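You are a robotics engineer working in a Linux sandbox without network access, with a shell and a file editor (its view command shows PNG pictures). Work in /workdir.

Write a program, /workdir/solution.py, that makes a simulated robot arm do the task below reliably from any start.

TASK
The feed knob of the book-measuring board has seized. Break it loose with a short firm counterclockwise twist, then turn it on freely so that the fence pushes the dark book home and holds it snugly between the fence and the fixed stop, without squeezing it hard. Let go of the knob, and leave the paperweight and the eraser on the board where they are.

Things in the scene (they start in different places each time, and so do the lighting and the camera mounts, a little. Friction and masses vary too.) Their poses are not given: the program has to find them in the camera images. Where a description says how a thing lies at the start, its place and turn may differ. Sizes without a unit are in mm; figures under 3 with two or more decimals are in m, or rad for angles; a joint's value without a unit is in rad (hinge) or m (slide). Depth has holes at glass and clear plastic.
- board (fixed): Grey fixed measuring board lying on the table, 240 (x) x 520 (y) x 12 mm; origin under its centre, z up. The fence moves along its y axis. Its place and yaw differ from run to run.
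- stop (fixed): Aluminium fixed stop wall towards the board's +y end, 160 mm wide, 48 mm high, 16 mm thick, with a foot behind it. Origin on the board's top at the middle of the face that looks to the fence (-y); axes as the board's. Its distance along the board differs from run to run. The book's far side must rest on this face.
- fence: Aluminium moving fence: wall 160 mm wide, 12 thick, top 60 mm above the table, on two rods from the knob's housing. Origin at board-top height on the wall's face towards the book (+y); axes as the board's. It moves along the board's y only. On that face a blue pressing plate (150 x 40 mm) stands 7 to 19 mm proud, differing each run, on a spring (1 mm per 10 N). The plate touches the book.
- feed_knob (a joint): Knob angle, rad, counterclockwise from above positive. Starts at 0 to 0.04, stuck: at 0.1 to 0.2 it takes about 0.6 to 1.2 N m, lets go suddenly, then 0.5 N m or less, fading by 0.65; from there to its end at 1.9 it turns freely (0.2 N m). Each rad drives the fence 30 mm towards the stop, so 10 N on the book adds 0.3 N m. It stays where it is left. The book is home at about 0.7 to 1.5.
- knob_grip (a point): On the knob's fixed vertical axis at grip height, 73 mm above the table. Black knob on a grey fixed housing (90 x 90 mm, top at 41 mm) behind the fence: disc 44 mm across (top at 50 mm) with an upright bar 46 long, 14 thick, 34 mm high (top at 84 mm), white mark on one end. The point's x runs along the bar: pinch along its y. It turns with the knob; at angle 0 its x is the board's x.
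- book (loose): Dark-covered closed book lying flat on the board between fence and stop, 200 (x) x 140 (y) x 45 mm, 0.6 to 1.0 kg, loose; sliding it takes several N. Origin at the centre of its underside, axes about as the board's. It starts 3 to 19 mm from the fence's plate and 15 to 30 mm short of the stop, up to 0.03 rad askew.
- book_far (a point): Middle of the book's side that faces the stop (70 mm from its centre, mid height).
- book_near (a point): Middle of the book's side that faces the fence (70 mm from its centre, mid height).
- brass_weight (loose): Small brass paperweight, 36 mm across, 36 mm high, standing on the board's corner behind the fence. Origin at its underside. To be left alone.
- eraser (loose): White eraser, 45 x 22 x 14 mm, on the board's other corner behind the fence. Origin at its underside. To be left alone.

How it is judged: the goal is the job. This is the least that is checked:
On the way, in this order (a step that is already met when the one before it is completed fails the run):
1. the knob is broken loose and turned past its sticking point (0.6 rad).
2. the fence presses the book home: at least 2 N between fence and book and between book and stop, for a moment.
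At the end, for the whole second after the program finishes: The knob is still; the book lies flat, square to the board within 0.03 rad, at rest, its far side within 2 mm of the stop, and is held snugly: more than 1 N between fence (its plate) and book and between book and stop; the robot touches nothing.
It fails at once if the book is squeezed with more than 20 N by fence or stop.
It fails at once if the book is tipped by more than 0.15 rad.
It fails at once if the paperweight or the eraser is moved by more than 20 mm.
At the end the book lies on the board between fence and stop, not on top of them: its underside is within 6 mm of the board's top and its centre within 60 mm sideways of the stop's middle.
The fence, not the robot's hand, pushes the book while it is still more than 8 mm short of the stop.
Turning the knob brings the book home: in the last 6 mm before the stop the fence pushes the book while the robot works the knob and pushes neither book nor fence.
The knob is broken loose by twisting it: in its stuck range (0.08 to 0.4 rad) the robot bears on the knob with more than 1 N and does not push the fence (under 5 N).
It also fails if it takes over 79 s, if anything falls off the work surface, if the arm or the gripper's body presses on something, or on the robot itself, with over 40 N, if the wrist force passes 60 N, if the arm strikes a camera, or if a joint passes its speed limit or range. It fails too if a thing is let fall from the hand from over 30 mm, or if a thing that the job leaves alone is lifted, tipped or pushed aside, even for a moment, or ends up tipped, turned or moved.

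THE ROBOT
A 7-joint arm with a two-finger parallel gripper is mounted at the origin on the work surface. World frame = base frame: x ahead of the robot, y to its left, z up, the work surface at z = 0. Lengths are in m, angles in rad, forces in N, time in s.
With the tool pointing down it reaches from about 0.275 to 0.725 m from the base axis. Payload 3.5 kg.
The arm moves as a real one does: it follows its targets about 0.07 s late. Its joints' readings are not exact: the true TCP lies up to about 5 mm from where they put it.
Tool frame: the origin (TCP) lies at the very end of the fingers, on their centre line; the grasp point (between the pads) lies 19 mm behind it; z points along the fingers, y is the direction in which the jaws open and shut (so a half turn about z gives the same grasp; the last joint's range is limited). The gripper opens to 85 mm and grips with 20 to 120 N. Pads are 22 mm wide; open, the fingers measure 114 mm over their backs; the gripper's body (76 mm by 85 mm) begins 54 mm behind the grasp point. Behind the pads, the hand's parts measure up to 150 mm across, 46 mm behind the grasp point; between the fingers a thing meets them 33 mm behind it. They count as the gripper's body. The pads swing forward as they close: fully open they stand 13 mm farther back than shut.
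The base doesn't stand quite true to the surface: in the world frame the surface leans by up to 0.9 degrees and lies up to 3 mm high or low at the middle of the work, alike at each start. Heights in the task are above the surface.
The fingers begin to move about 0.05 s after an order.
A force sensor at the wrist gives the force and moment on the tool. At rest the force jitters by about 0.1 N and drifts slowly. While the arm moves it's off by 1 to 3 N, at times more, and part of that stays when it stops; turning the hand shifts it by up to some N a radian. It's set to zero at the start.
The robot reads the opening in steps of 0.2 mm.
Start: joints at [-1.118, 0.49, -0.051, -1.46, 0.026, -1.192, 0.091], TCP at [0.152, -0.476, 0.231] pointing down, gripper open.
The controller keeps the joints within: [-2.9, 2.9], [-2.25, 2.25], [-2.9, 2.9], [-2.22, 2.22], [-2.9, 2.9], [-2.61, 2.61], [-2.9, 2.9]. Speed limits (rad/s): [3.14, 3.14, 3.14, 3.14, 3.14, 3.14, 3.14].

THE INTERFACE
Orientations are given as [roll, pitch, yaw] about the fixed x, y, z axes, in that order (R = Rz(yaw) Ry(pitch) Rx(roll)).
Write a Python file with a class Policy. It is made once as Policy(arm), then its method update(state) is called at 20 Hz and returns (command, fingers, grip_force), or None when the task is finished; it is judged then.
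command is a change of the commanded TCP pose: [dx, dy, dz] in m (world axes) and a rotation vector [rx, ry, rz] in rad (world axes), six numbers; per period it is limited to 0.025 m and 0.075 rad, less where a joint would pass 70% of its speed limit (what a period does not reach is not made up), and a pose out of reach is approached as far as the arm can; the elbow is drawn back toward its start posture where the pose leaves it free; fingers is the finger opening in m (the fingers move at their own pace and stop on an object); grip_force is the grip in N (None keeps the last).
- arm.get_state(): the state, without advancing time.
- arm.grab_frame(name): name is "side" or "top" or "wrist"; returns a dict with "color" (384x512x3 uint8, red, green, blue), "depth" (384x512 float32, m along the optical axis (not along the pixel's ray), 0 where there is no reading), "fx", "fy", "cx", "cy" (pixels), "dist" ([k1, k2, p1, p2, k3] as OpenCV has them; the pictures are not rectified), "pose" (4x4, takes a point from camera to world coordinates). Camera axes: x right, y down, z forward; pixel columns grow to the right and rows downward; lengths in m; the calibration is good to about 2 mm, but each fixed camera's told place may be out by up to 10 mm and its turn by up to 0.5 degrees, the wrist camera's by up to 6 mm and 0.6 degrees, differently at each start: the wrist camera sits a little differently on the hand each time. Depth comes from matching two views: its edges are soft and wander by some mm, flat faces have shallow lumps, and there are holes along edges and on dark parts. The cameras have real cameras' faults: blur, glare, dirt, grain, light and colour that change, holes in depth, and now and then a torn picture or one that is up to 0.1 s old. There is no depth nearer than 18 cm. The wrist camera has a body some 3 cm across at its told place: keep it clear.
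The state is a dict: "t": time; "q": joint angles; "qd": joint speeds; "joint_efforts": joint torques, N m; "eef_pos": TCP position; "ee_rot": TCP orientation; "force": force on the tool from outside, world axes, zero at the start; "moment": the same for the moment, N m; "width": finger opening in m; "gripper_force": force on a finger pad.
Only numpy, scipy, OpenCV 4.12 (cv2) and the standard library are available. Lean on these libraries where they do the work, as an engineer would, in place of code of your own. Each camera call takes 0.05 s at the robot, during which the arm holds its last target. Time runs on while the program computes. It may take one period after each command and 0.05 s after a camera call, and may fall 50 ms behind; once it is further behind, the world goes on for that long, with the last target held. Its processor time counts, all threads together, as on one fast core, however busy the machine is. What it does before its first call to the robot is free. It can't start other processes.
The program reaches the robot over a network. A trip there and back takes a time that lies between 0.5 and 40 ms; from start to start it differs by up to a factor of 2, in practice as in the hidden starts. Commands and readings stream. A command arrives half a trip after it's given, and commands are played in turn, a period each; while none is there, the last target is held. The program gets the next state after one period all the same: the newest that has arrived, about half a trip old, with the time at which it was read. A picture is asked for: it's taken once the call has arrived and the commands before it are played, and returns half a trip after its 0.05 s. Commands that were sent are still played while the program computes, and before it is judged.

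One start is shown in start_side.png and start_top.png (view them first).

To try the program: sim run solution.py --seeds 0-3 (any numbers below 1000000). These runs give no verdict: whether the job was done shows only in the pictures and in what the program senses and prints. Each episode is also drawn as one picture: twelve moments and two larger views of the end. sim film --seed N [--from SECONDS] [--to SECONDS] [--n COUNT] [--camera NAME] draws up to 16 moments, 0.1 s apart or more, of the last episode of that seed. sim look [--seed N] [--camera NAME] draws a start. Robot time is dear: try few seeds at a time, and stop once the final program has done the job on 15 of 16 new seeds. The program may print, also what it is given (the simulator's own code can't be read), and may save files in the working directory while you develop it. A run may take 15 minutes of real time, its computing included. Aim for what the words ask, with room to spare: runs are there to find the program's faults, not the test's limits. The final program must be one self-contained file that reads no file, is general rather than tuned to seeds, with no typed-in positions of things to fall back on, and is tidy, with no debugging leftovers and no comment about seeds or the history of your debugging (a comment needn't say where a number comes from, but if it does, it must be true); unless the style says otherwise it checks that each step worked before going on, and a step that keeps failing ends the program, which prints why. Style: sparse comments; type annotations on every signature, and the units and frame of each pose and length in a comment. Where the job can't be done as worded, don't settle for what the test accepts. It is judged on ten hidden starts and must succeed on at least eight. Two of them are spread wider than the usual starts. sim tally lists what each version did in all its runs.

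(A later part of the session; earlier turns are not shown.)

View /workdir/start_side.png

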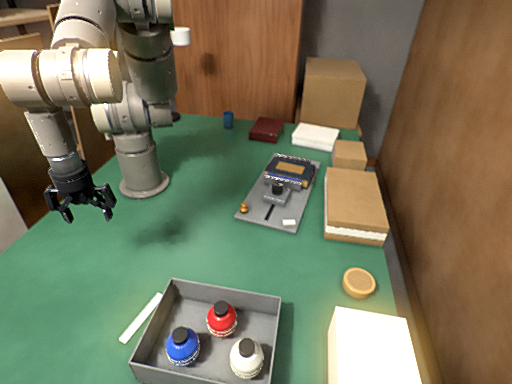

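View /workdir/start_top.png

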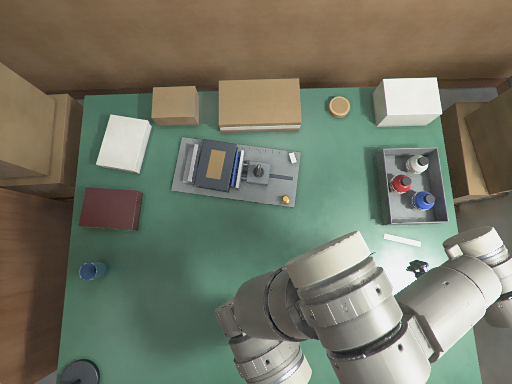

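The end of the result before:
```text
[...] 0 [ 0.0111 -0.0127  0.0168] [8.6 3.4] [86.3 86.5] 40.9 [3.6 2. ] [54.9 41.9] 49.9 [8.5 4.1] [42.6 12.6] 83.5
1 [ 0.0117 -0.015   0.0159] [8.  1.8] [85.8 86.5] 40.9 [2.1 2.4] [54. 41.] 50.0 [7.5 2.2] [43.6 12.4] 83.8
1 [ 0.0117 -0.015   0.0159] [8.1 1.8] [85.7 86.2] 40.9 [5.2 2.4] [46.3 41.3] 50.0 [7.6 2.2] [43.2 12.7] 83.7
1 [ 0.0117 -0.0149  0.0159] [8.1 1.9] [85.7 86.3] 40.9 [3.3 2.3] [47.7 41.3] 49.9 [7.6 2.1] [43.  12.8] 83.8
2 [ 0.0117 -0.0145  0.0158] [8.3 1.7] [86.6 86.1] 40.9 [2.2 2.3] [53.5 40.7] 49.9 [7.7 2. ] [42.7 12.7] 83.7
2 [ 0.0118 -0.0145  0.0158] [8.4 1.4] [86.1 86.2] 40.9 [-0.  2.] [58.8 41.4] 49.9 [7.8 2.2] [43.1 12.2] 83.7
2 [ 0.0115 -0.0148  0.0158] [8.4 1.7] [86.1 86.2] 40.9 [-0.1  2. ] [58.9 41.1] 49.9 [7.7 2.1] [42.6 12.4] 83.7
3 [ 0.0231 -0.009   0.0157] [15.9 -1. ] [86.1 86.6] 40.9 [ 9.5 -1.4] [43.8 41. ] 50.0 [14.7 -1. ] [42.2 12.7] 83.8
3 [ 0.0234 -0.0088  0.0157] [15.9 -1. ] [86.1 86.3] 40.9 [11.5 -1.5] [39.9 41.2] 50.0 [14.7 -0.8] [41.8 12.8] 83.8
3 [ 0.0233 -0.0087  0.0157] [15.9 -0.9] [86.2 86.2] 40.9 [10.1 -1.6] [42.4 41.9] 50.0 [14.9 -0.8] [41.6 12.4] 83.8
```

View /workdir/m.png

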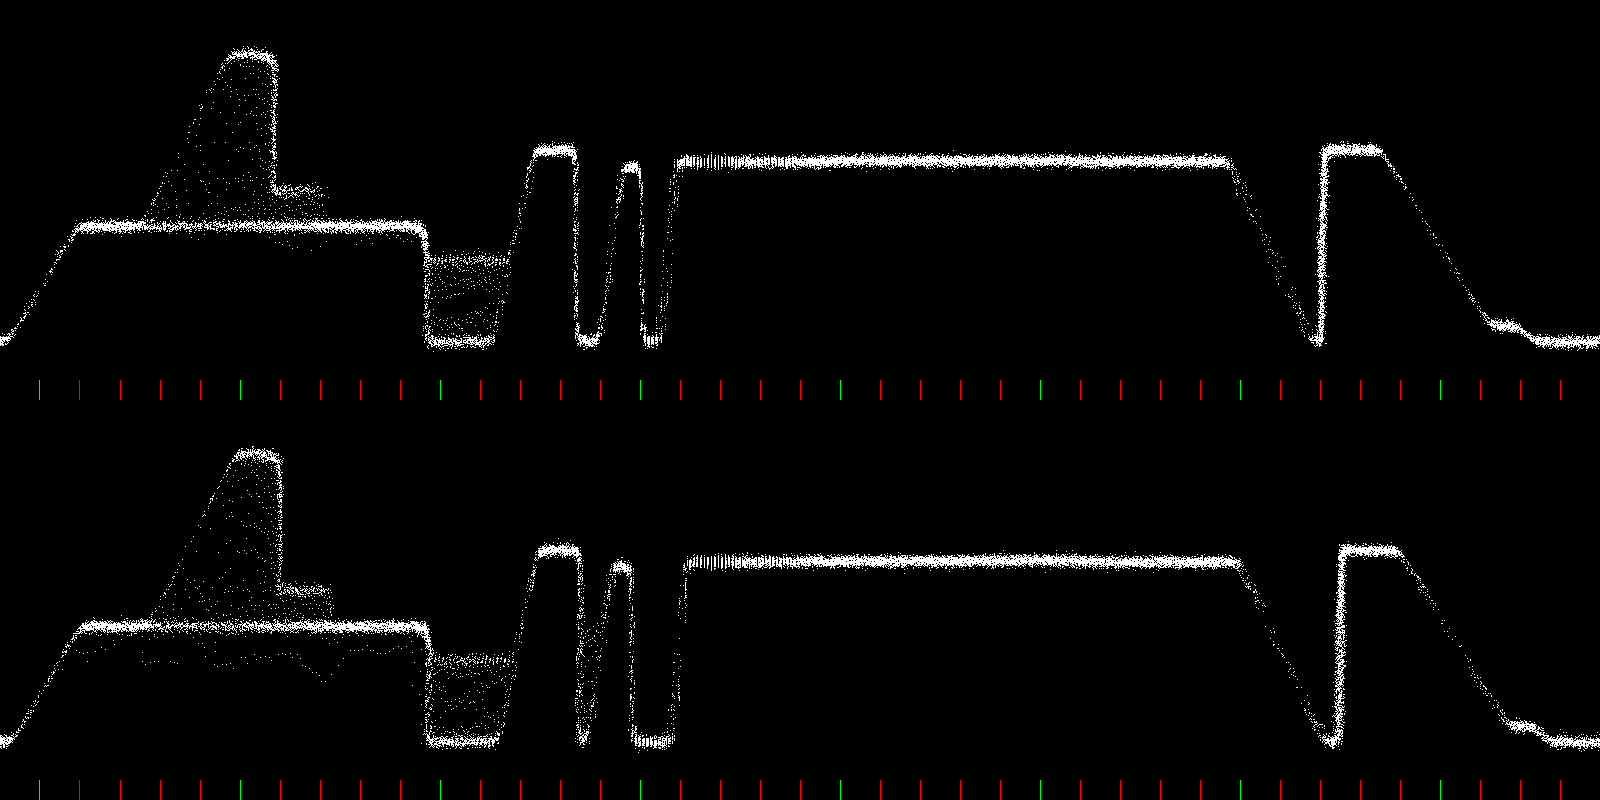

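```bash
cd /workdir; cat > solution.py <<'E'
"""Free the seized feed knob and turn it until the fence holds the book snugly.

Depth pictures give the knob's axis and the fence's free travel; wrist torque sets the squeeze.
Units: m, rad, s, N, N m. Frames:
  world: the robot's base frame.
  board: origin on the knob's axis at table level, y towards the stop, z along the axis.
"""
from collections.abc import Generator
from dataclasses import dataclass
from typing import Any

import cv2
import numpy as np
from scipy import ndimage
from scipy.spatial.transform import Rotation

Array = np.ndarray
Command = tuple[Array, float, float]
Steps = Generator[Command, None, Any]

PERIOD = 0.05  # s

# Heights above the table, m.
BOARD_TOP = 0.012
HOUSING_TOP = 0.041
DISC_TOP = 0.050
BOOK_TOP = 0.057
BAR_TOP = 0.084
# Sizes in the board frame, m.
BOARD_WIDTH = 0.240
HOUSING_SIDE = 0.090
DISC_RADIUS = 0.022
BAR_LENGTH, BAR_THICKNESS = 0.046, 0.014
BOOK_LENGTH, BOOK_WIDTH = 0.200, 0.140
FEED = 0.030  # m of fence travel per rad, and so N m per N on the book

# TCP places in the board frame, m.
OVERVIEW = np.array([0.0, 0.14, 0.22])
HOVER = np.array([0.0, 0.0, 0.16])
GRIP = np.array([0.0, 0.0, 0.060])

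OPEN, AJAR = 0.085, 0.040  # finger openings, m
LIGHT_GRIP, FIRM_GRIP = 20.0, 110.0  # N
WRIST_RANGE = 2.7  # rad, usable part of the last joint's range

TWIST_RATE, FREE_RATE, CREEP_RATE = 0.6, 0.25, 0.04  # rad/s
TWIST_ANGLE = 0.42  # rad
HOME_WINDOW = 0.15  # rad either side of the turn at which the book should be home
SQUEEZE = 6.0  # N on the book on top of its sliding friction
COMPLIANCE = 1e-5  # m per period that the hand yields per N
FORCE_LIMIT = 40.0  # N
TORQUE_LIMIT = 2.5  # N m
ATTEMPTS = 3


class StepFailed(Exception):
    pass


@dataclass
class Frame:
    origin: Array  # world, m
    rot: Rotation  # local axes to world axes

    def to_world(self, local: Array) -> Array:
        return self.origin + self.rot.apply(local)

    def to_local(self, world: Array) -> Array:
        return (world - self.origin) @ self.rot.as_matrix()

    @property
    def up(self) -> Array:
        return self.rot.as_matrix()[:, 2]

    @property
    def yaw(self) -> float:
        return float(self.rot.as_euler("xyz")[2])


@dataclass
class Layout:
    stop_gap: float  # book to stop along board y, m
    travel: float  # fence travel along board y until the book is home, m


def about_z(angle: float) -> Rotation:
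    return Rotation.from_euler("z", angle)


def upright(normal: Array, yaw: float) -> Rotation:
    """Axes with the given yaw (rad), leaned so that z lies along the normal."""
    return Rotation.from_rotvec(np.cross([0, 0, 1], normal / np.linalg.norm(normal))) * about_z(yaw)


def wrap(angle: float, span: float = 2 * np.pi) -> float:
    return (angle + span / 2) % span - span / 2


def point_cloud(pictures: list[dict[str, Any]]) -> Array:
    """World points (m) from the median depth of pictures taken at one pose."""
    depths = np.sort([p["depth"] for p in pictures], axis=0)
    readings = (depths > 0).sum(axis=0)
    rows, cols = np.nonzero(readings)
    depth = depths[len(pictures) - 1 - readings[rows, cols] // 2, rows, cols]
    cam = pictures[-1]
    matrix = np.array([[cam["fx"], 0, cam["cx"]], [0, cam["fy"], cam["cy"]], [0, 0, 1]])
    pixels = np.column_stack([cols, rows]).astype(np.float32)[:, None]
    rays = cv2.undistortPoints(pixels, matrix, np.asarray(cam["dist"]))[:, 0]
    pose = np.asarray(cam["pose"])
    return np.column_stack([rays * depth[:, None], depth]) @ pose[:3, :3].T + pose[:3, 3]


def fit_plane(points: Array, tolerances: tuple[float, ...]) -> Array:
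    """(a, b, c) of the dominant plane z = a x + b y + c, in the points' frame; lengths in m."""
    if len(points) < 500:
        raise StepFailed("too little depth to fit a plane")
    design = np.column_stack([points[:, :2], np.ones(len(points))])
    plane = np.array([0.0, 0.0, np.median(points[:, 2])])
    for tolerance in tolerances:
        near = np.abs(design @ plane - points[:, 2]) < tolerance
        plane = np.linalg.lstsq(design[near], points[near, 2], rcond=None)[0]
    return plane


def board_relief(x: Array, y: Array) -> Array:
    """Expected height (m) at board coordinates (m); NaN where it differs between starts."""
    x = np.abs(x)
    height = np.full(x.shape, np.nan, np.float32)
    round_knob = (y > -0.10) & (y < 0.055)
    across_book = (y > 0.13) & (y < 0.22)
    height[(round_knob | across_book) & (x < BOARD_WIDTH / 2 + 0.02)] = 0.0
    height[(round_knob | across_book) & (x < BOARD_WIDTH / 2)] = BOARD_TOP
    height[across_book & (x < BOOK_LENGTH / 2)] = BOOK_TOP
    height[np.maximum(x, np.abs(y)) < HOUSING_SIDE / 2] = HOUSING_TOP
    height[np.hypot(x, y) < DISC_RADIUS] = DISC_TOP
    height[(x < BAR_LENGTH / 2) & (np.abs(y) < BAR_THICKNESS / 2)] = BAR_TOP
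    return height


def find_board(points: Array) -> Frame:
    """Rough board frame, by matching its relief to world points (m) of the whole table."""
    corner, cell, shape = np.array([-0.05, -0.80]), 0.005, (220, 320)  # world grid, m
    reach = np.hypot(points[:, 0], points[:, 1])
    table = points[(points[:, 0] > 0.2) & (reach < 0.8) & (np.abs(points[:, 2]) < 0.04)]
    plane = fit_plane(table[::3], (0.015, 0.010, 0.007, 0.005, 0.005, 0.005))
    height = points[:, 2] - points[:, :2] @ plane[:2] - plane[2]
    low = height < 0.2
    edges = [start + (np.arange(n + 1) - 0.5) * cell for start, n in zip(corner, shape)]
    count = np.histogram2d(*points[low, :2].T, edges)[0]
    total = np.histogram2d(*points[low, :2].T, edges, weights=np.clip(height[low], 0, 0.1))[0]
    nearest = ndimage.distance_transform_edt(count == 0, return_distances=False, return_indices=True)
    relief = (total / np.maximum(count, 1))[tuple(nearest)].astype(np.float32)

    half = 54
    gx, gy = np.mgrid[-half:half + 1, -half:half + 1] * cell
    matches = []
    for yaw in np.arange(-np.pi, np.pi, 0.04):
        template = board_relief(np.cos(yaw) * gx + np.sin(yaw) * gy, np.cos(yaw) * gy - np.sin(yaw) * gx)
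        mask = np.isfinite(template).astype(np.float32)
        cost = cv2.matchTemplate(relief, np.nan_to_num(template), cv2.TM_SQDIFF, mask=mask)
        least, _, (col, row), _ = cv2.minMaxLoc(cost)
        matches.append((np.sqrt(least / mask.sum()), yaw, row, col))
    misfit, yaw, row, col = min(matches)
    if misfit > 0.013:
        raise StepFailed(f"nothing on the table looks like the board (misfit {misfit * 1e3:.0f} mm)")
    place = corner + (np.array([row, col]) + half) * cell
    return Frame(np.append(place, place @ plane[:2] + plane[2]), about_z(yaw))


def refine_board(points: Array, guess: Frame) -> Frame:
    """Board frame from the housing's square top in close-up world points (m)."""
    local = guess.to_local(points)
    local = local[(np.abs(local[:, 0]) < 0.10) & (local[:, 1] > -0.11) & (local[:, 1] < 0.065)]
    extent = np.abs(local[:, :2]).max(axis=1)
    plane = fit_plane(local[extent > 0.06], (0.006, 0.003, 0.002))
    height = local[:, 2] - local[:, :2] @ plane[:2] - plane[2] + BOARD_TOP
    top = local[(np.abs(height - HOUSING_TOP) < 0.003) & (extent < 0.08), :2]

    # Opening the occupancy grid drops the thin traces of walls that pass through this height.
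    cells = tuple(((top + 0.08) / 0.002).astype(int).T)
    grid = np.zeros((81, 81), bool)
    grid[cells] = True
    labels = ndimage.label(ndimage.binary_opening(grid, np.ones((3, 3))))[0][cells]
    if np.count_nonzero(labels) < 500:
        raise StepFailed("the knob's housing is not in view")
    top = top[labels == np.bincount(labels[labels > 0]).argmax()]

    turn = wrap(np.radians(cv2.minAreaRect((top * 1e3).astype(np.float32))[2]), np.pi / 2)
    axes = about_z(turn).as_matrix()[:2, :2]
    low, high = np.percentile(top @ axes, [1, 99], axis=0)
    if np.abs(high - low - HOUSING_SIDE).max() > 0.008:
        raise StepFailed(f"the knob's housing measures {np.round((high - low) * 1e3)} mm")
    centre = axes @ (low + high) / 2
    rot = guess.rot * upright(np.append(-plane[:2], 1.0), turn)
    housing = guess.to_world(np.append(centre, centre @ plane[:2] + plane[2] + HOUSING_TOP - BOARD_TOP))
    return Frame(housing - rot.apply([0, 0, HOUSING_TOP]), rot)


def cancel_mount_error(straight: Frame, turned: Frame, angle: float) -> Frame:
    """Combine two sightings of the board between which the hand turned by angle (rad).

    The wrist camera's mounting error turns with the hand and the board does not.
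    """
    turn = about_z(angle).as_matrix()[:2, :2]

    def fixed_part(first: Array, second: Array) -> Array:
        return np.append(np.linalg.solve(np.eye(2) - turn, second[:2] - turn @ first[:2]), first[2])

    rot = upright(fixed_part(straight.up, turned.up), straight.yaw)
    return Frame(fixed_part(straight.origin, turned.origin), rot)


def measure_layout(points: Array, board: Frame) -> Layout:
    """Gaps round the book, from the tops of plate, book and stop in world points (m)."""
    local = board.to_local(points)
    tops = local[(np.abs(local[:, 0]) < 0.04) & (np.abs(local[:, 2] - BOOK_TOP) < 0.007), 1]
    step = 0.00025  # m along board y
    density = np.histogram(tops, np.arange(HOUSING_SIDE / 2, 0.36, step))[0]
    density = ndimage.gaussian_filter1d(density.astype(float), 2)
    if len(tops) < 2000:
        raise StepFailed("the book is not in view")
    solid = density > 0.5 * np.median(density[density > 1])
    spans = [(s.start * step, s.stop * step) for s, in ndimage.find_objects(ndimage.label(solid)[0])]
    spans = [(start, end) for start, end in spans if end - start > 0.002]
    book = int(np.argmax(np.diff(spans)))
    near, far = spans[book]
    if book == len(spans) - 1 or far - near < BOOK_WIDTH - 0.006:
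        raise StepFailed("cannot tell the book and the stop apart")
    stop = spans[book + 1][0]
    # A gap too narrow to see merges the plate with the book.
    merged = book == 0 or far - near > BOOK_WIDTH + 0.004
    plate = far - BOOK_WIDTH - 0.002 if merged else spans[book - 1][1]
    layout = Layout(stop - far, stop - plate - BOOK_WIDTH)
    if not 0.5 < layout.travel / FEED < 1.9:
        raise StepFailed(f"a fence travel of {layout.travel * 1e3:.0f} mm is implausible")
    return layout


def harmonics(angle: float) -> Array:
    return np.array([1.0, np.cos(angle), np.sin(angle)])


class Policy:
    def __init__(self, arm: Any) -> None:
        self.arm = arm
        self.state: dict[str, Any] = {}
        self.opening = OPEN
        self.grip_force = LIGHT_GRIP
        self.board = Frame(np.zeros(3), Rotation.identity())
        self.grasp = Rotation.from_euler("x", np.pi)  # tool axes to knob axes
        self.bias = np.zeros((3, 6))  # unloaded wrench, world axes, per harmonic of the hand's turn
        self.steps = self.run()

    def update(self, state: dict[str, Any]) -> Command | None:
        self.state = state
        return next(self.steps, None)

    def run(self) -> Steps:
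        try:
            layout = yield from self.survey()
            home = layout.travel / FEED
            yield from self.calibrate(max(1.4, home + HOME_WINDOW))
            try:
                yield from self.take_knob()
                yield from self.break_loose()
                yield from self.press_home(home)
            except StepFailed:
                yield from self.let_go()
                raise
            yield from self.let_go()
            yield from self.inspect()
        except StepFailed as reason:
            print(f"Giving up: {reason}")

    # Sensing

    def scan(self, camera: str) -> Array:
        """World points, m."""
        return point_cloud([self.arm.grab_frame(camera) for _ in range(3)])

    def tool_rot(self) -> Rotation:
        return Rotation.from_euler("xyz", self.state["ee_rot"])

    def turn(self) -> float:
        """The hand's turn about the knob's axis from the board's x, rad."""
        return float((self.board.rot.inv() * self.tool_rot() * self.grasp.inv()).as_euler("xyz")[2])

    def wrench(self) -> Array:
        """Contact force (N) and moment (N m) on the tool, world axes."""
        return np.concatenate([self.state["force"], self.state["moment"]]) - harmonics(self.turn()) @ self.bias

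    def resistance(self) -> float:
        """Torque with which the knob resists a counterclockwise turn, N m."""
        return float(-self.wrench()[3:] @ self.board.up)

    # Motion

    def command(self, change: Array) -> Command:
        """change: TCP shift (m) and rotation vector (rad), world axes."""
        return change, self.opening, self.grip_force

    def wait(self, seconds: float) -> Steps:
        for _ in range(round(seconds / PERIOD)):
            yield self.command(np.zeros(6))

    def pose_error(self, place: Array, turn: float) -> Array:
        """World shift (m) and rotation vector (rad) to a place (m) and turn (rad) in the board frame."""
        goal = self.board.rot * about_z(turn) * self.grasp
        shift = self.board.to_world(place) - self.state["eef_pos"]
        return np.concatenate([shift, (goal * self.tool_rot().inv()).as_rotvec()])

    def move(self, place: Array, turn: float, speed: float = 0.25, rate: float = 0.8) -> Steps:
        """Go to a place (m) and turn (rad) in the board frame at a mean speed (m/s) and rate (rad/s)."""
        error = self.pose_error(place, turn)
        for _ in range(ATTEMPTS):
            seconds = max(np.linalg.norm(error[:3]) / speed, np.linalg.norm(error[3:]) / rate) + 0.2
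            for share in np.diff(1 - np.cos(np.linspace(0, np.pi, round(seconds / PERIOD) + 1))) / 2:
                yield self.command(error * share)
            yield from self.wait(0.35)
            error = self.pose_error(place, turn)
            if np.linalg.norm(error[:3]) < 0.002 and np.linalg.norm(error[3:]) < 0.01:
                return
        raise StepFailed(f"the hand stays {np.linalg.norm(error[:3]) * 1e3:.0f} mm and "
                         f"{np.linalg.norm(error[3:]):.2f} rad from its goal")

    def comply(self, rate: float = 0.0) -> Command:
        """Turn about the knob's axis (rad/s) while yielding to forces, so the hand stays centred on it."""
        force = self.wrench()[:3]
        if np.linalg.norm(force) > FORCE_LIMIT or abs(self.resistance()) > TORQUE_LIMIT:
            raise StepFailed(f"the knob pushes back with {np.linalg.norm(force):.0f} N, {self.resistance():.1f} N m")
        return self.command(np.concatenate([COMPLIANCE * force, self.board.up * rate * PERIOD]))

    def tare(self) -> Steps:
        readings = []
        for command in self.wait(0.3):
            yield command
            readings.append(self.wrench())
        self.bias[0] += np.mean(readings, axis=0)

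    # The job

    def survey(self) -> Steps:
        self.board = find_board(self.scan("top"))
        bearing = np.arctan2(self.board.origin[1], self.board.origin[0])
        if not -1.9 < wrap(self.board.yaw - bearing) < WRIST_RANGE - 1.7:
            self.grasp = about_z(np.pi) * self.grasp
        yield from self.move(OVERVIEW, 0.0)
        points = self.scan("wrist")
        self.board = refine_board(points, self.board)
        return measure_layout(points, self.board)

    def calibrate(self, sweep: float) -> Steps:
        """Rehearse the turn (rad) above the knob to learn the camera's and the force sensor's errors."""
        yield from self.move(HOVER, 0.0)
        straight = refine_board(self.scan("wrist"), self.board)
        terms, readings = [], []
        for command in self.move(HOVER, sweep, rate=0.5):
            yield command
            terms.append(harmonics(self.turn()))
            readings.append(self.wrench())
        self.bias += np.linalg.lstsq(terms, readings, rcond=None)[0]
        turned = refine_board(self.scan("wrist"), self.board)
        self.board = cancel_mount_error(straight, turned, sweep)

    def take_knob(self) -> Steps:
        self.opening = AJAR
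        yield from self.move(GRIP + [0, 0, 0.04], 0.02)
        yield from self.tare()
        for command in self.move(GRIP, 0.02, speed=0.03):
            yield command
        yield from self.tare()
        self.opening = 0.0
        for _ in range(25):
            yield self.comply()
        self.grip_force = FIRM_GRIP
        for _ in range(20):
            yield self.comply()

    def break_loose(self) -> Steps:
        while self.turn() < TWIST_ANGLE - 0.1:
            yield self.comply(TWIST_RATE)

    def press_home(self, home: float) -> Steps:
        while self.turn() < home - HOME_WINDOW - 0.03:
            yield self.comply(FREE_RATE)
        torques = []
        while self.turn() < home + HOME_WINDOW:
            yield self.comply(CREEP_RATE)
            torques.append(self.resistance())
            if len(torques) > 20 and np.mean(torques[-2:]) - np.median(torques[-60:]) > (SQUEEZE - 1) * FEED:
                break
        for _ in range(20):
            yield self.comply()

    def let_go(self) -> Steps:
        self.opening = AJAR
        yield from self.wait(0.7)
        yield from self.move(HOVER, self.turn(), speed=0.1)

    def inspect(self) -> Steps:
        self.opening = OPEN
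        yield from self.move(OVERVIEW, 0.0)
        self.scan("wrist")
E
cat > dbg_tail.py <<'E'

import pickle as _pk, time as _tm
_P=Policy
class _Arm:
    def __init__(s,a): s.a=a;s.frames=[]
    def grab_frame(s,n):
        f=s.a.grab_frame(n);s.frames.append((n,f));return f
    def get_state(s): return s.a.get_state()
_ml=measure_layout;_lay=[]
def measure_layout(p,b):
    r=_ml(p,b);_lay.append((r,b.origin,b.rot.as_matrix()));print(r,'home',r.travel/FEED);return r
class Policy(_P):
    def __init__(s,arm):
        super().__init__(_Arm(arm));s.log=[]
    def update(s,st):
        c=super().update(st)
        g=s.steps;names=[]
        while g is not None and hasattr(g,'gi_code'): names.append(g.gi_code.co_name);g=g.gi_yieldfrom
        s.log.append(dict(st,ph='/'.join(names[1:]),turn=s.turn(),w=s.wrench(),res=s.resistance(),loc=s.board.to_local(st['eef_pos']),cmd=c))
        if c is None:
            n=f'/workdir/data/r_{_tm.time():.5f}.pkl';print('LOG',n,'board',s.board.origin.round(4),s.board.rot.as_euler('xyz').round(4))
            _pk.dump(dict(log=s.log,frames=s.arm.frames,board=(s.board.origin,s.board.rot.as_matrix()),lay=[(vars(r),o,R) for r,o,R in _lay]),open(n,'wb'))
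        return c
E
cat > go.sh <<'E'
cat solution.py dbg_tail.py > dbg.py
sim run dbg.py --seeds $1 | tee out.txt
python3 - <<'P'
import re,os
s=None
for l in open('out.txt'):
    m=re.match(r'seed (\d+):',l)
    if m: s=m[1]
    m=re.search(r'LOG (\S+)',l)
    if m: os.rename(m[1],f'data/s{s}.pkl')
P
E
cat > show.py <<'E'
import sys,pickle,numpy as np
np.set_printoptions(precision=2,suppress=True,linewidth=200,floatmode='fixed',sign=' ')
L=pickle.load(open(f'data/s{sys.argv[1]}.pkl','rb'))['log']
for i,l in enumerate(L):
    k=1 if 'break' in l['ph'] else 2 if ('press' in l['ph'] or l['ph']=='take_knob' or 'let_go/wait' in l['ph']) else 5
    if i%k==0: print(f"{l['t']:.2f} {l['ph'][:18]:18} {l['turn']:.3f} res {l['res']:.3f}",l['w'][:5],l['loc']*1e3,f"{l['width']*1e3:.1f} {l['gripper_force']:.0f}")
E
bash go.sh 0; python3 show.py 0
```

```text
seed 0: ran (33.21 s, 0.64 s of it while the program computed)
  peaks (forces smoothed over 0.04 s; joint_speed as a share of its limit): {'wrist_N': 12.74, 'joint_speed': 0.41}
  printed:
    Layout(stop_gap=0.025999999999999995, travel=0.032999999999999974) home 1.0999999999999992
    LOG /workdir/data/r_1799188738.96362.pkl board [ 0.5393 -0.0836  0.0088] [-0.0044 -0.0139 -0.2766]
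seed 0 drawn, picture: /workdir/pics/film_7_0.png
1 run
0.00 survey/move        -0.920 res 0.002 [ 0.00  0.00  0.00 -0.00 -0.00] [-236.03 -496.10  223.77] 85.4 0
1.03 survey/move        -0.913 res -0.005 [-0.11 -0.06  0.54 -0.03  0.02] [-232.96 -492.55  225.11] 85.0 0
1.28 survey/move        -0.873 res -0.001 [-1.78 -0.20  0.20 -0.02  0.04] [-222.54 -465.13  225.68] 85.0 0
1.53 survey/move        -0.804 res -0.008 [-1.94  0.67 -0.69 -0.01  0.06] [-204.89 -416.96  225.78] 85.0 0
1.78 survey/move        -0.711 res -0.009 [-4.06  0.69 -0.87 -0.00  0.08] [-181.42 -352.16  225.90] 85.0 0
2.03 survey/move        -0.598 res -0.013 [-1.39  0.51  0.21 -0.00  0.11] [-152.59 -274.36  225.73] 85.0 0
2.28 survey/move        -0.475 res -0.019 [-2.90  1.27  0.17  0.02  0.15] [-121.70 -189.66  225.04] 85.0 0
2.53 survey/move        -0.351 res -0.020 [-7.64 -0.85  0.17  0.01  0.16] [ -90.07 -104.49  225.23] 85.0 0
2.78 survey/move        -0.235 res -0.030 [-3.78 -0.62 -2.07 -0.00  0.19] [-60.53 -24.82 224.44] 85.0 0
3.03 survey/move        -0.135 res -0.032 [-5.67 -2.15  1.84 -0.01  0.21] [-35.17  43.58 223.58] 85.0 0
3.28 survey/move        -0.060 res -0.039 [-6.04 -1.92 -0.37 -0.02  0.23] [-15.87  95.68 222.76] 85.0 0
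3.53 survey/move        -0.014 res -0.043 [-6.39 -1.58 -1.25 -0.02  0.24] [ -4.02 127.65 222.18] 85.0 0
3.78 survey/move/wait   0.002 res -0.047 [-7.09 -1.85 -0.06 -0.02  0.24] [   0.74  137.96  222.07] 85.0 0
4.03 survey/move        -0.001 res -0.046 [-7.45 -1.75 -0.02 -0.05  0.25] [   1.19  136.68  222.49] 85.0 0
4.28 survey/move/wait   0.000 res -0.048 [-7.07 -1.73 -0.34 -0.03  0.24] [ -0.07 140.33 219.75] 85.0 0
4.53 survey/move/wait   -0.000 res -0.046 [-7.17 -1.84 -0.24 -0.06  0.24] [   0.02  140.26  219.87] 85.0 0
4.99 calibrate/move     -0.054 res -0.036 [-5.26 -0.21  0.92  0.09  0.18] [  14.40  133.01  213.29] 85.0 0
5.24 calibrate/move     -0.032 res -0.046 [-6.61 -3.60  0.74 -0.04  0.24] [   7.95   76.89  190.44] 85.0 0
5.49 calibrate/move     -0.010 res -0.049 [-8.25 -3.65  0.25 -0.13  0.29] [   0.94   14.74  165.62] 85.0 0
5.74 calibrate/move/wai -0.000 res -0.046 [-7.27 -2.30  0.45 -0.05  0.27] [ -0.53  -0.24 160.24] 85.0 0
6.19 calibrate          0.000 res -0.046 [-7.56 -2.30 -0.23 -0.06  0.27] [ -0.08   0.21 159.83] 85.0 0
6.44 calibrate          0.020 res -0.054 [-7.91 -2.39 -0.32 -0.08  0.28] [   0.11    0.01  159.82] 85.0 0
6.69 calibrate          0.085 res -0.046 [-7.16 -2.67  0.24 -0.08  0.28] [   0.34    0.85  159.61] 85.0 0
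6.94 calibrate          0.192 res -0.067 [-8.58 -3.41  0.27 -0.12  0.30] [   0.09    0.83  159.03] 85.0 0
7.19 calibrate          0.334 res -0.079 [-9.17 -4.38  0.59 -0.15  0.32] [   0.06    0.75  159.10] 85.0 0
7.44 calibrate          0.501 res -0.096 [-10.08  -5.10  -0.33  -0.20   0.33] [   0.08    0.66  159.13] 85.0 0
7.69 calibrate          0.681 res -0.099 [-10.44  -7.10   0.24  -0.24   0.34] [   0.11    0.58  159.17] 85.0 0
7.94 calibrate          0.862 res -0.122 [-10.18  -8.54   0.51  -0.30   0.34] [   0.14    0.49  159.21] 85.0 0
8.19 calibrate          1.032 res -0.135 [-9.78 -9.72  0.17 -0.35  0.34] [   0.16    0.42  159.24] 85.0 0
8.44 calibrate          1.180 res -0.141 [ -9.75 -11.83  -0.09  -0.39   0.33] [   0.18    0.36  159.26] 85.0 0
8.69 calibrate          1.295 res -0.147 [ -8.94 -12.52  -0.16  -0.40   0.31] [   0.20    0.34  159.27] 85.0 0
8.94 calibrate          1.371 res -0.150 [ -8.79 -13.33  -0.21  -0.44   0.30] [ -0.04  -0.50 159.46] 85.0 0
9.19 calibrate          1.399 res -0.155 [ -8.32 -13.29  -0.10  -0.44   0.30] [  0.34  -0.34 160.61] 85.0 0
9.44 calibrate          1.400 res -0.156 [ -8.43 -13.00   0.17  -0.43   0.30] [  0.48  -0.12 159.98] 85.0 0
9.89 take_knob/move     1.383 res -0.001 [-0.42  0.23 -0.07  0.01  0.00] [ -1.80   0.91 158.16] 68.2 0
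10.14 take_knob/move     1.269 res -0.001 [ 0.33  0.72 -0.77  0.00 -0.00] [ -1.97   0.57 153.13] 40.1 0
10.39 take_knob/move     1.062 res 0.007 [ 0.20  0.15 -0.33  0.01  0.00] [ -1.79   0.58 144.19] 40.1 0
10.64 take_knob/move     0.795 res 0.002 [ 0.66 -1.88 -0.04  0.01 -0.00] [ -1.59   0.59 132.64] 40.1 0
10.89 take_knob/move     0.514 res 0.001 [ 0.81 -0.87 -0.21  0.01  0.00] [ -1.38   0.60 120.44] 40.1 0
11.14 take_knob/move     0.266 res 0.005 [-0.92 -0.11  0.12  0.01  0.00] [ -1.20   0.58 109.63] 40.1 0
11.39 take_knob/move     0.093 res 0.002 [-0.08 -0.20 -0.16  0.01 -0.00] [ -1.09   0.55 102.07] 40.1 0
11.64 take_knob/move/wai 0.022 res 0.001 [-0.12 -0.32  0.80  0.00  0.01] [-0.27  0.51 99.63] 40.1 0
11.89 take_knob/move/wai 0.020 res -0.001 [ 0.27 -0.18 -0.32  0.02  0.00] [-0.40  0.44 99.40] 40.1 0
12.14 take_knob/tare     0.020 res 0.000 [ 0.14  0.10 -0.22  0.01 -0.00] [-0.30 -0.09 99.96] 40.1 0
12.29 take_knob          0.020 res 0.002 [-0.14  0.00 -0.02  0.00  0.00] [-0.34 -0.16 99.98] 40.1 0
12.39 take_knob          0.020 res -0.006 [-0.14  0.15  0.05  0.00  0.00] [-0.25 -0.17 99.84] 40.1 0
12.49 take_knob          0.020 res -0.004 [-0.21  0.44  0.12  0.00 -0.01] [-0.20 -0.14 98.90] 40.1 0
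12.59 take_knob          0.020 res 0.000 [-0.22  0.29  0.11  0.01  0.01] [ 0.05 -0.04 97.76] 40.1 0
12.69 take_knob          0.020 res -0.004 [-0.25 -0.25  0.41  0.01 -0.00] [  0.52   0.01  96.03] 40.1 0
12.79 take_knob          0.020 res -0.003 [-0.50  0.35  0.14  0.01 -0.01] [ 0.19 -0.00 92.34] 40.1 0
12.89 take_knob          0.020 res -0.001 [-0.45 -0.23  0.02  0.00  0.00] [-0.11 -0.04 88.17] 40.1 0
12.99 take_knob          0.020 res -0.002 [-0.11 -0.58  0.28  0.00 -0.00] [-0.16 -0.08 84.06] 40.1 0
13.09 take_knob          0.020 res 0.001 [ 0.19  0.21  0.10  0.01 -0.00] [-0.16 -0.08 79.93] 40.1 0
13.19 take_knob          0.020 res -0.007 [-0.07  0.22  0.35  0.01  0.00] [-0.16 -0.07 75.85] 40.1 0
13.29 take_knob          0.020 res 0.011 [-0.00 -0.08 -0.31 -0.00 -0.00] [-0.15 -0.06 71.96] 40.1 0
13.39 take_knob          0.020 res -0.003 [ 0.22 -0.07  0.08  0.01  0.01] [-0.14 -0.05 68.42] 40.1 0
13.49 take_knob          0.020 res -0.002 [-0.62  0.18 -0.01  0.01  0.01] [-0.12 -0.04 65.36] 40.1 0
13.59 take_knob          0.020 res 0.000 [-0.01 -0.06 -0.29  0.00  0.00] [-0.10 -0.04 62.91] 40.1 0
13.69 take_knob          0.020 res -0.001 [-0.04  0.18  0.12  0.00 -0.00] [-0.08 -0.03 61.16] 40.1 0
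13.79 take_knob          0.020 res -0.004 [-0.28 -0.29  0.16  0.01  0.00] [-0.07 -0.03 60.18] 40.1 0
13.89 take_knob          0.020 res -0.002 [-0.03  0.00  0.11  0.01 -0.01] [-0.07 -0.06 59.85] 40.1 0
13.99 take_knob          0.020 res -0.003 [-0.31 -0.01  0.50  0.01  0.00] [-0.29 -0.11 59.45] 40.1 0
14.09 take_knob          0.020 res 0.001 [-0.33  0.09  0.30  0.01 -0.00] [-0.48 -0.15 59.09] 40.1 0
14.14 take_knob/tare     0.020 res -0.006 [-0.08  0.13 -0.05  0.01 -0.00] [-0.59 -0.17 58.91] 40.1 0
14.39 take_knob/tare     0.020 res -0.004 [-0.14 -0.03  0.14  0.00  0.00] [-0.14 -0.08 59.76] 40.1 0
14.49 take_knob          0.020 res 0.003 [ 0.05 -0.02 -0.04 -0.01 -0.00] [-0.10 -0.05 59.88] 40.1 0
14.59 take_knob          0.020 res 0.003 [ 0.02  0.01 -0.29 -0.01  0.01] [-0.07 -0.04 59.94] 29.2 0
14.69 take_knob          0.020 res 0.001 [-0.20  0.29  2.88  0.48 -0.10] [-0.05 -0.03 59.97] 14.2 2
14.79 take_knob          0.020 res -0.009 [-0.16  1.10 -1.39  0.27  0.03] [-0.05  0.19 60.05] 13.5 22
14.89 take_knob          0.020 res -0.008 [-0.59  1.38  2.22  0.30  0.11] [-0.05  0.19 60.04] 13.5 23
14.99 take_knob          0.020 res -0.013 [-0.21  1.40  1.78  0.31  0.07] [-0.05  0.19 60.05] 13.5 23
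15.09 take_knob          0.020 res -0.021 [-0.25  1.42  1.44  0.32  0.04] [-0.05  0.19 60.05] 13.5 23
15.19 take_knob          0.020 res -0.021 [ 0.04  1.53  1.02  0.33  0.00] [-0.05  0.19 60.05] 13.5 23
15.29 take_knob          0.020 res -0.020 [ 0.13  1.52  0.61  0.33 -0.05] [-0.05  0.18 60.05] 13.5 23
15.39 take_knob          0.020 res -0.020 [ 0.36  1.29  0.19  0.32 -0.09] [-0.05  0.19 60.06] 13.5 23
15.49 take_knob          0.020 res -0.018 [ 0.57  1.24 -0.28  0.31 -0.12] [-0.05  0.18 60.06] 13.5 23
15.59 take_knob          0.020 res -0.023 [ 0.58  1.13 -0.43  0.29 -0.15] [-0.05  0.18 60.06] 13.5 23
15.69 take_knob          0.020 res -0.021 [ 0.71  1.02 -0.82  0.28 -0.16] [-0.05  0.18 60.06] 13.5 22
15.79 take_knob          0.020 res -0.028 [-1.40  2.14  3.87  0.44  0.36] [-0.04  0.18 60.35] 11.5 113
15.89 take_knob          0.020 res -0.037 [-0.23  1.35  0.83  0.34  0.05] [-0.04  0.18 60.36] 11.5 113
15.99 take_knob          0.020 res -0.036 [-0.21  1.13  1.47  0.32  0.01] [-0.04  0.18 60.36] 11.5 113
16.09 take_knob          0.020 res -0.039 [ 0.20  0.83  0.80  0.26 -0.06] [-0.04  0.19 60.36] 11.5 113
16.19 take_knob          0.020 res -0.040 [ 0.69  0.60  0.05  0.20 -0.14] [-0.04  0.19 60.37] 11.5 113
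16.29 take_knob          0.020 res -0.037 [ 0.77  0.21 -0.48  0.14 -0.19] [-0.04  0.19 60.37] 11.5 112
16.39 take_knob          0.020 res -0.032 [ 1.00 -0.04 -0.74  0.10 -0.24] [-0.04  0.19 60.37] 11.5 112
16.49 take_knob          0.020 res -0.039 [ 1.17 -0.32 -0.99  0.05 -0.26] [-0.05  0.19 60.37] 11.5 112
16.59 take_knob          0.020 res -0.033 [ 0.85 -0.37 -0.64  0.04 -0.21] [-0.05  0.19 60.37] 11.5 112
16.69 break_loose        0.020 res -0.034 [ 0.66 -0.23 -0.49  0.02 -0.18] [-0.04  0.19 60.37] 11.5 112
16.74 break_loose        0.020 res 0.004 [ 0.72 -0.37 -0.08  0.03 -0.18] [-0.04  0.19 60.37] 11.5 113
16.79 break_loose        0.036 res 0.240 [-0.03  0.77  1.40  0.21 -0.01] [-0.04  0.19 60.37] 11.5 113
16.84 break_loose        0.062 res 0.278 [ 0.47  0.79  1.93  0.21  0.00] [-0.03  0.20 60.37] 11.5 113
16.89 break_loose        0.091 res 0.369 [ 1.20 -0.66  1.04 -0.03 -0.10] [-0.03  0.21 60.39] 11.5 113
16.94 break_loose        0.116 res 0.918 [ 1.02 -0.64 -0.67 -0.02 -0.20] [-0.03  0.21 60.40] 11.5 113
16.99 break_loose        0.148 res 0.657 [ 1.13 -0.28 -0.70  0.04 -0.21] [-0.03  0.22 60.41] 11.5 113
17.04 break_loose        0.178 res 0.631 [ 0.96 -0.53 -0.17  0.07 -0.20] [-0.02  0.22 60.42] 11.5 112
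17.09 break_loose        0.208 res 0.577 [ 1.11 -0.09  0.03  0.10 -0.17] [-0.02  0.23 60.42] 11.5 112
17.14 break_loose        0.239 res 0.526 [ 1.06  0.85  0.06  0.12 -0.15] [-0.02  0.24 60.43] 11.5 112
17.19 break_loose        0.269 res 0.492 [ 0.92 -0.09 -0.40  0.13 -0.15] [-0.01  0.24 60.43] 11.5 112
17.24 break_loose        0.299 res 0.540 [ 0.79 -0.02 -0.15  0.14 -0.14] [-0.01  0.25 60.44] 11.5 112
17.29 press_home         0.329 res 0.485 [ 0.30  0.34 -0.32  0.14 -0.15] [-0.01  0.26 60.44] 11.5 112
17.39 press_home         0.379 res 0.400 [ 1.10 -0.15 -1.22  0.04 -0.21] [-0.01  0.27 60.46] 11.5 112
17.49 press_home         0.408 res 0.361 [ 0.62  0.80 -0.73  0.21 -0.10] [-0.01  0.27 60.46] 11.5 112
17.59 press_home         0.435 res 0.337 [-0.40  1.05  1.37  0.28  0.07] [-0.00  0.28 60.45] 11.5 113
17.69 press_home         0.461 res 0.330 [-1.03  0.67  2.09  0.25  0.11] [-0.00  0.28 60.45] 11.5 113
17.79 press_home         0.486 res 0.326 [-0.71  0.20  2.36  0.24  0.14] [-0.01  0.29 60.46] 11.5 113
17.89 press_home         0.511 res 0.324 [-0.47  1.00  2.03  0.21  0.13] [-0.01  0.30 60.46] 11.5 113
17.99 press_home         0.537 res 0.320 [-0.88  0.49  1.68  0.17  0.12] [-0.01  0.30 60.47] 11.5 113
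18.09 press_home         0.562 res 0.317 [-0.86 -0.12  1.47  0.13  0.11] [-0.01  0.31 60.47] 11.5 113
18.19 press_home         0.587 res 0.309 [-0.77 -0.80  0.45  0.08  0.08] [-0.01  0.32 60.47] 11.5 113
18.29 press_home         0.612 res 0.312 [ 0.10 -0.48  0.36  0.05  0.05] [-0.02  0.32 60.48] 11.5 113
18.39 press_home         0.637 res 0.316 [-0.01 -0.28  0.37  0.02  0.02] [-0.02  0.33 60.48] 11.5 113
18.49 press_home         0.662 res 0.331 [-0.04 -0.49 -0.48  0.01  0.00] [-0.02  0.34 60.48] 11.5 113
18.59 press_home         0.687 res 0.325 [-0.40 -0.26 -0.41 -0.01 -0.01] [-0.03  0.34 60.49] 11.5 112
18.69 press_home         0.712 res 0.324 [-0.09 -0.40 -1.12 -0.02 -0.02] [-0.03  0.35 60.49] 11.5 112
18.79 press_home         0.737 res 0.329 [ 0.20 -0.45 -0.59 -0.02 -0.01] [-0.03  0.35 60.49] 11.5 112
18.89 press_home         0.762 res 0.325 [ 0.21 -0.34 -0.83 -0.02 -0.01] [-0.03  0.36 60.49] 11.5 112
18.99 press_home         0.787 res 0.336 [-0.17 -0.76 -0.87 -0.00  0.01] [-0.04  0.36 60.50] 11.5 112
19.09 press_home         0.812 res 0.322 [-0.54 -0.58 -0.75  0.02  0.04] [-0.04  0.36 60.50] 11.5 112
19.19 press_home         0.837 res 0.331 [-0.87  0.09  0.14  0.05  0.06] [-0.04  0.37 60.50] 11.5 113
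19.29 press_home         0.862 res 0.327 [-0.81 -0.11 -0.01  0.07  0.08] [-0.05  0.37 60.50] 11.5 113
19.39 press_home         0.887 res 0.328 [-0.59  0.14 -0.11  0.09  0.09] [-0.05  0.38 60.50] 11.5 113
19.49 press_home         0.912 res 0.330 [-0.31  0.10  0.48  0.12  0.09] [-0.05  0.38 60.50] 11.5 113
19.59 press_home         0.937 res 0.320 [-0.41  0.61  0.36  0.13  0.08] [-0.06  0.38 60.50] 11.5 113
19.69 press_home         0.947 res 0.307 [-0.33  0.60  0.25  0.20  0.06] [-0.06  0.38 60.50] 11.5 113
19.79 press_home         0.951 res 0.306 [ 4.28 -0.15 -7.72  0.07 -0.83] [-0.08  0.38 60.53] 11.5 111
19.89 press_home         0.955 res 0.302 [ 3.04  0.08 -9.50  0.10 -0.60] [-0.07  0.39 60.53] 11.5 111
19.99 press_home         0.958 res 0.303 [-0.25  1.50 -2.64  0.36  0.09] [-0.06  0.38 60.51] 11.5 112
20.09 press_home         0.962 res 0.306 [-1.22  1.78  0.07  0.42  0.27] [-0.06  0.38 60.49] 11.5 113
20.19 press_home         0.966 res 0.304 [-2.00  2.03  2.35  0.47  0.41] [-0.06  0.38 60.48] 11.5 113
20.29 press_home         0.970 res 0.301 [-2.48  2.09  3.61  0.49  0.49] [-0.06  0.38 60.47] 11.5 113
20.39 press_home         0.974 res 0.307 [-2.57  1.99  4.35  0.48  0.52] [-0.07  0.39 60.47] 11.5 113
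20.49 press_home         0.978 res 0.301 [-2.61  1.71  4.13  0.44  0.50] [-0.07  0.39 60.47] 11.5 113
20.59 press_home         0.982 res 0.311 [-1.62  1.29  3.60  0.39  0.44] [-0.07  0.39 60.46] 11.5 113
20.69 press_home         0.986 res 0.314 [-1.12  0.93  2.81  0.32  0.35] [-0.08  0.39 60.47] 11.5 113
20.79 press_home         0.990 res 0.320 [-0.89  0.33  1.78  0.23  0.24] [-0.08  0.40 60.47] 11.5 113
20.89 press_home         0.994 res 0.318 [-0.29 -0.20  0.74  0.14  0.14] [-0.09  0.40 60.47] 11.5 113
20.99 press_home         0.998 res 0.316 [ 0.10 -0.47 -0.23  0.06  0.02] [-0.09  0.40 60.47] 11.5 113
21.09 press_home         1.002 res 0.316 [ 0.78 -0.75 -0.99 -0.02 -0.06] [-0.10  0.41 60.47] 11.5 112
21.19 press_home         1.006 res 0.322 [ 1.02 -1.02 -1.31 -0.07 -0.13] [-0.10  0.41 60.47] 11.5 112
21.29 press_home         1.010 res 0.312 [ 1.15 -0.91 -1.78 -0.11 -0.17] [-0.11  0.41 60.47] 11.5 112
21.39 press_home         1.014 res 0.313 [ 0.98 -1.10 -1.62 -0.14 -0.18] [-0.11  0.42 60.47] 11.5 112
21.49 press_home         1.018 res 0.317 [ 0.87 -1.11 -1.55 -0.16 -0.19] [-0.11  0.42 60.46] 11.5 112
21.59 press_home         1.022 res 0.311 [ 0.93 -1.14 -1.26 -0.17 -0.18] [-0.12  0.42 60.46] 11.5 112
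21.69 press_home         1.026 res 0.313 [ 0.68 -0.98 -0.62 -0.16 -0.16] [-0.12  0.42 60.46] 11.5 112
21.79 press_home         1.030 res 0.315 [ 0.65 -0.70 -0.14 -0.16 -0.14] [-0.12  0.42 60.46] 11.5 112
21.89 press_home         1.034 res 0.306 [ 0.37 -0.91  0.21 -0.15 -0.11] [-0.12  0.42 60.45] 11.5 113
21.99 press_home         1.038 res 0.314 [ 0.29 -0.82  0.85 -0.12 -0.09] [-0.12  0.42 60.45] 11.5 113
22.09 press_home         1.042 res 0.307 [ 0.17 -0.72  1.09 -0.11 -0.06] [-0.12  0.42 60.45] 11.5 113
22.19 press_home         1.046 res 0.311 [ 0.17 -0.46  0.93 -0.10 -0.06] [-0.13  0.42 60.45] 11.5 113
22.29 press_home         1.050 res 0.307 [ 0.01 -0.54  0.98 -0.08 -0.05] [-0.13  0.42 60.44] 11.5 113
22.39 press_home         1.054 res 0.304 [-0.02 -0.36  0.90 -0.07 -0.05] [-0.13  0.42 60.44] 11.5 113
22.49 press_home         1.058 res 0.308 [-0.03 -0.36  0.80 -0.06 -0.06] [-0.13  0.42 60.44] 11.5 113
22.59 press_home         1.062 res 0.302 [ 0.03 -0.34  0.89 -0.06 -0.06] [-0.13  0.43 60.44] 11.5 113
22.69 press_home         1.066 res 0.298 [ 0.10 -0.38  0.51 -0.05 -0.07] [-0.14  0.43 60.44] 11.5 113
22.79 press_home         1.070 res 0.294 [ 0.27 -0.26 -0.04 -0.03 -0.09] [-0.14  0.43 60.44] 11.5 113
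22.89 press_home         1.074 res 0.299 [ 0.43  0.14 -0.05 -0.02 -0.09] [-0.14  0.42 60.44] 11.5 113
22.99 press_home         1.078 res 0.296 [-0.00  0.10 -0.32  0.00 -0.09] [-0.14  0.43 60.44] 11.5 113
23.09 press_home         1.082 res 0.293 [ 0.14 -0.07 -0.36  0.01 -0.08] [-0.14  0.42 60.44] 11.5 113
23.19 press_home         1.086 res 0.299 [-0.05  0.02 -0.47  0.04 -0.08] [-0.14  0.43 60.44] 11.5 112
23.29 press_home         1.090 res 0.304 [ 0.11  0.31 -0.38  0.06 -0.06] [-0.14  0.42 60.44] 11.5 112
23.39 press_home         1.094 res 0.309 [-0.02  0.38 -0.56  0.09 -0.05] [-0.14  0.43 60.44] 11.5 112
23.49 press_home         1.098 res 0.314 [ 0.06  0.71 -0.42  0.10 -0.03] [-0.15  0.43 60.44] 11.5 112
23.59 press_home         1.102 res 0.323 [ 0.25  0.48 -0.23  0.11 -0.02] [-0.15  0.42 60.44] 11.5 112
23.69 press_home         1.106 res 0.322 [-0.60  0.32 -0.28  0.13 -0.00] [-0.14  0.43 60.44] 11.5 112
23.79 press_home         1.110 res 0.323 [-0.22  0.61 -0.16  0.15  0.02] [-0.15  0.43 60.44] 11.5 113
23.89 press_home         1.114 res 0.320 [-0.26  0.57 -0.28  0.15  0.03] [-0.15  0.43 60.44] 11.5 112
23.99 press_home         1.118 res 0.321 [-0.41  0.59 -0.21  0.15  0.05] [-0.15  0.43 60.43] 11.5 112
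24.09 press_home         1.122 res 0.324 [-0.40  0.69 -0.25  0.17  0.05] [-0.15  0.43 60.43] 11.5 112
24.19 press_home         1.126 res 0.321 [-0.39  0.60 -0.12  0.17  0.05] [-0.15  0.43 60.43] 11.5 112
24.29 press_home         1.130 res 0.316 [-0.18  0.48 -0.19  0.17  0.07] [-0.15  0.43 60.43] 11.5 112
24.39 press_home         1.134 res 0.312 [-0.42  0.56 -0.06  0.17  0.08] [-0.15  0.43 60.43] 11.5 112
24.49 press_home         1.138 res 0.317 [-0.37  0.37 -0.10  0.16  0.08] [-0.15  0.43 60.43] 11.5 112
24.59 press_home         1.142 res 0.319 [-0.22  0.54  0.25  0.17  0.08] [-0.15  0.43 60.43] 11.5 112
24.69 press_home         1.146 res 0.309 [-0.43  0.52 -0.19  0.15  0.07] [-0.15  0.43 60.43] 11.5 112
24.79 press_home         1.150 res 0.313 [-0.52  0.18 -0.23  0.15  0.08] [-0.16  0.43 60.43] 11.5 112
24.89 press_home         1.154 res 0.312 [-0.19  0.38 -0.43  0.13  0.07] [-0.16  0.43 60.43] 11.5 112
24.99 press_home         1.158 res 0.308 [-0.40 -0.05 -0.38  0.12  0.06] [-0.16  0.44 60.43] 11.5 112
25.09 press_home         1.162 res 0.305 [-0.14  0.26 -0.46  0.11  0.07] [-0.16  0.44 60.43] 11.5 112
25.19 press_home         1.166 res 0.305 [-0.14 -0.00 -0.24  0.10  0.07] [-0.16  0.44 60.43] 11.5 112
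25.29 press_home         1.170 res 0.306 [-0.08 -0.00  0.02  0.09  0.06] [-0.16  0.44 60.43] 11.5 112
25.39 press_home         1.174 res 0.305 [-0.21  0.01 -0.08  0.08  0.06] [-0.16  0.44 60.43] 11.5 112
25.49 press_home         1.178 res 0.303 [ 0.16  0.16 -0.02  0.08  0.06] [-0.17  0.44 60.43] 11.5 112
25.59 press_home         1.182 res 0.306 [ 0.11 -0.17  0.09  0.07  0.06] [-0.17  0.44 60.43] 11.5 112
25.69 press_home         1.186 res 0.303 [-0.34 -0.08  0.31  0.06  0.06] [-0.17  0.44 60.43] 11.5 112
25.79 press_home         1.190 res 0.319 [-0.11 -0.13  0.13  0.06  0.05] [-0.17  0.44 60.43] 11.5 113
25.89 press_home         1.193 res 0.348 [-0.04 -0.02  0.09  0.04  0.03] [-0.17  0.44 60.43] 11.5 113
25.99 press_home         1.197 res 0.376 [-0.16 -0.25  0.11  0.03  0.02] [-0.17  0.44 60.42] 11.5 113
26.09 press_home         1.201 res 0.409 [-0.00 -0.31  0.23  0.03  0.00] [-0.18  0.45 60.42] 11.5 113
26.19 press_home         1.205 res 0.428 [-0.17 -0.20 -0.19  0.02 -0.01] [-0.18  0.45 60.42] 11.5 113
26.29 press_home         1.209 res 0.470 [ 0.05 -0.09 -0.17  0.02 -0.01] [-0.18  0.44 60.43] 11.5 113
26.39 press_home         1.213 res 0.494 [ 0.23 -0.35  0.09  0.03 -0.02] [-0.18  0.45 60.42] 11.5 113
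26.49 press_home         1.214 res 0.505 [ 0.17 -0.16 -0.07  0.01 -0.03] [-0.18  0.45 60.42] 11.5 113
26.59 press_home         1.214 res 0.497 [-0.09 -0.25  0.09  0.03 -0.02] [-0.18  0.45 60.42] 11.5 113
26.69 press_home         1.214 res 0.503 [ 0.03 -0.10  0.12  0.03 -0.02] [-0.18  0.45 60.42] 11.5 113
26.79 press_home         1.215 res 0.499 [-0.05 -0.14 -0.06  0.03 -0.03] [-0.18  0.45 60.42] 11.5 113
26.89 press_home         1.215 res 0.507 [ 0.04 -0.08  0.10  0.03 -0.02] [-0.19  0.45 60.42] 11.5 113
26.99 press_home         1.215 res 0.502 [-0.08 -0.11 -0.01  0.03 -0.03] [-0.19  0.45 60.42] 11.5 113
27.09 press_home         1.215 res 0.501 [ 0.04 -0.19  0.06  0.03 -0.03] [-0.19  0.45 60.42] 11.5 113
27.19 press_home         1.215 res 0.505 [-0.02 -0.20  0.07  0.04 -0.03] [-0.19  0.45 60.42] 11.5 113
27.29 press_home         1.215 res 0.499 [ 0.09 -0.12  0.02  0.03 -0.04] [-0.19  0.45 60.41] 11.5 113
27.39 let_go/wait        1.215 res 0.498 [ 0.04 -0.04 -0.14  0.04 -0.04] [-0.19  0.45 60.41] 11.5 113
27.49 let_go/wait        1.219 res 0.001 [-0.28  0.08  0.45 -0.02  0.03] [-0.57  0.34 60.14] 22.4 0
27.59 let_go/wait        1.218 res 0.001 [-0.04  0.25  0.09  0.01  0.01] [-0.24  0.55 60.35] 37.3 0
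27.69 let_go/wait        1.217 res 0.005 [ 0.18 -0.09 -0.06 -0.00 -0.01] [  0.01   0.51  60.67] 40.1 0
27.79 let_go/wait        1.216 res 0.004 [ 0.12  0.02 -0.05 -0.01 -0.00] [-0.06  0.48 60.56] 40.1 0
27.89 let_go/wait        1.216 res 0.003 [ 0.07 -0.14 -0.08  0.00  0.00] [-0.14  0.46 60.40] 40.1 0
27.99 let_go/wait        1.215 res 0.005 [-0.04 -0.06 -0.07 -0.00  0.01] [-0.26  0.42 60.39] 40.1 0
28.14 let_go/move        1.214 res 0.002 [ 0.30  0.12 -0.32 -0.01 -0.00] [-0.28  0.41 60.48] 40.1 0
28.39 let_go/move        1.214 res 0.002 [ 0.26 -0.16 -0.25  0.01 -0.01] [-1.08  0.15 71.50] 40.1 0
28.64 let_go/move        1.214 res -0.004 [-0.12 -0.19 -0.56  0.00 -0.01] [ -0.14   0.28 101.02] 40.1 0
28.89 let_go/move        1.214 res 0.007 [-0.15 -0.21  0.17  0.00 -0.00] [ -0.09   0.10 133.16] 40.1 0
29.14 let_go/move        1.215 res 0.001 [ 0.83 -0.39  0.46 -0.00  0.00] [   0.13    0.52  155.42] 40.1 0
29.39 let_go/move/wait   1.215 res 0.000 [-0.06  0.07 -0.58  0.00  0.01] [ -0.08   0.08 159.94] 40.1 0
29.64 inspect/move       1.215 res 0.000 [ 0.21  0.02 -0.21 -0.00 -0.01] [   0.07    0.06  160.13] 40.1 0
29.89 inspect/move       1.161 res -0.003 [ 0.59 -0.16 -0.81 -0.02  0.00] [   0.64    5.15  163.52] 72.3 0
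30.14 inspect/move       0.994 res 0.003 [-0.97 -0.98  0.97 -0.02  0.00] [   0.49   24.53  171.64] 85.0 0
30.39 inspect/move       0.746 res -0.000 [ 1.27  0.05 -0.79 -0.01  0.01] [   0.44   53.46  183.87] 85.0 0
30.64 inspect/move       0.470 res 0.001 [-1.09 -0.75 -0.70  0.00 -0.00] [   0.38   85.80  197.48] 85.0 0
30.89 inspect/move       0.222 res 0.003 [-0.46  0.07 -0.28  0.01  0.00] [   0.34  114.76  209.63] 85.0 0
31.14 inspect/move       0.055 res 0.007 [-0.37  0.34  0.33  0.03 -0.01] [   0.31  134.20  217.81] 85.0 0
31.39 inspect/move/wait  0.001 res 0.003 [-0.31  0.00 -0.12  0.01 -0.01] [   0.18  140.47  219.55] 85.0 0
31.64                    0.000 res -0.004 [-0.16  0.08  0.05 -0.00  0.01] [ -0.27 139.99 219.84] 85.0 0
```

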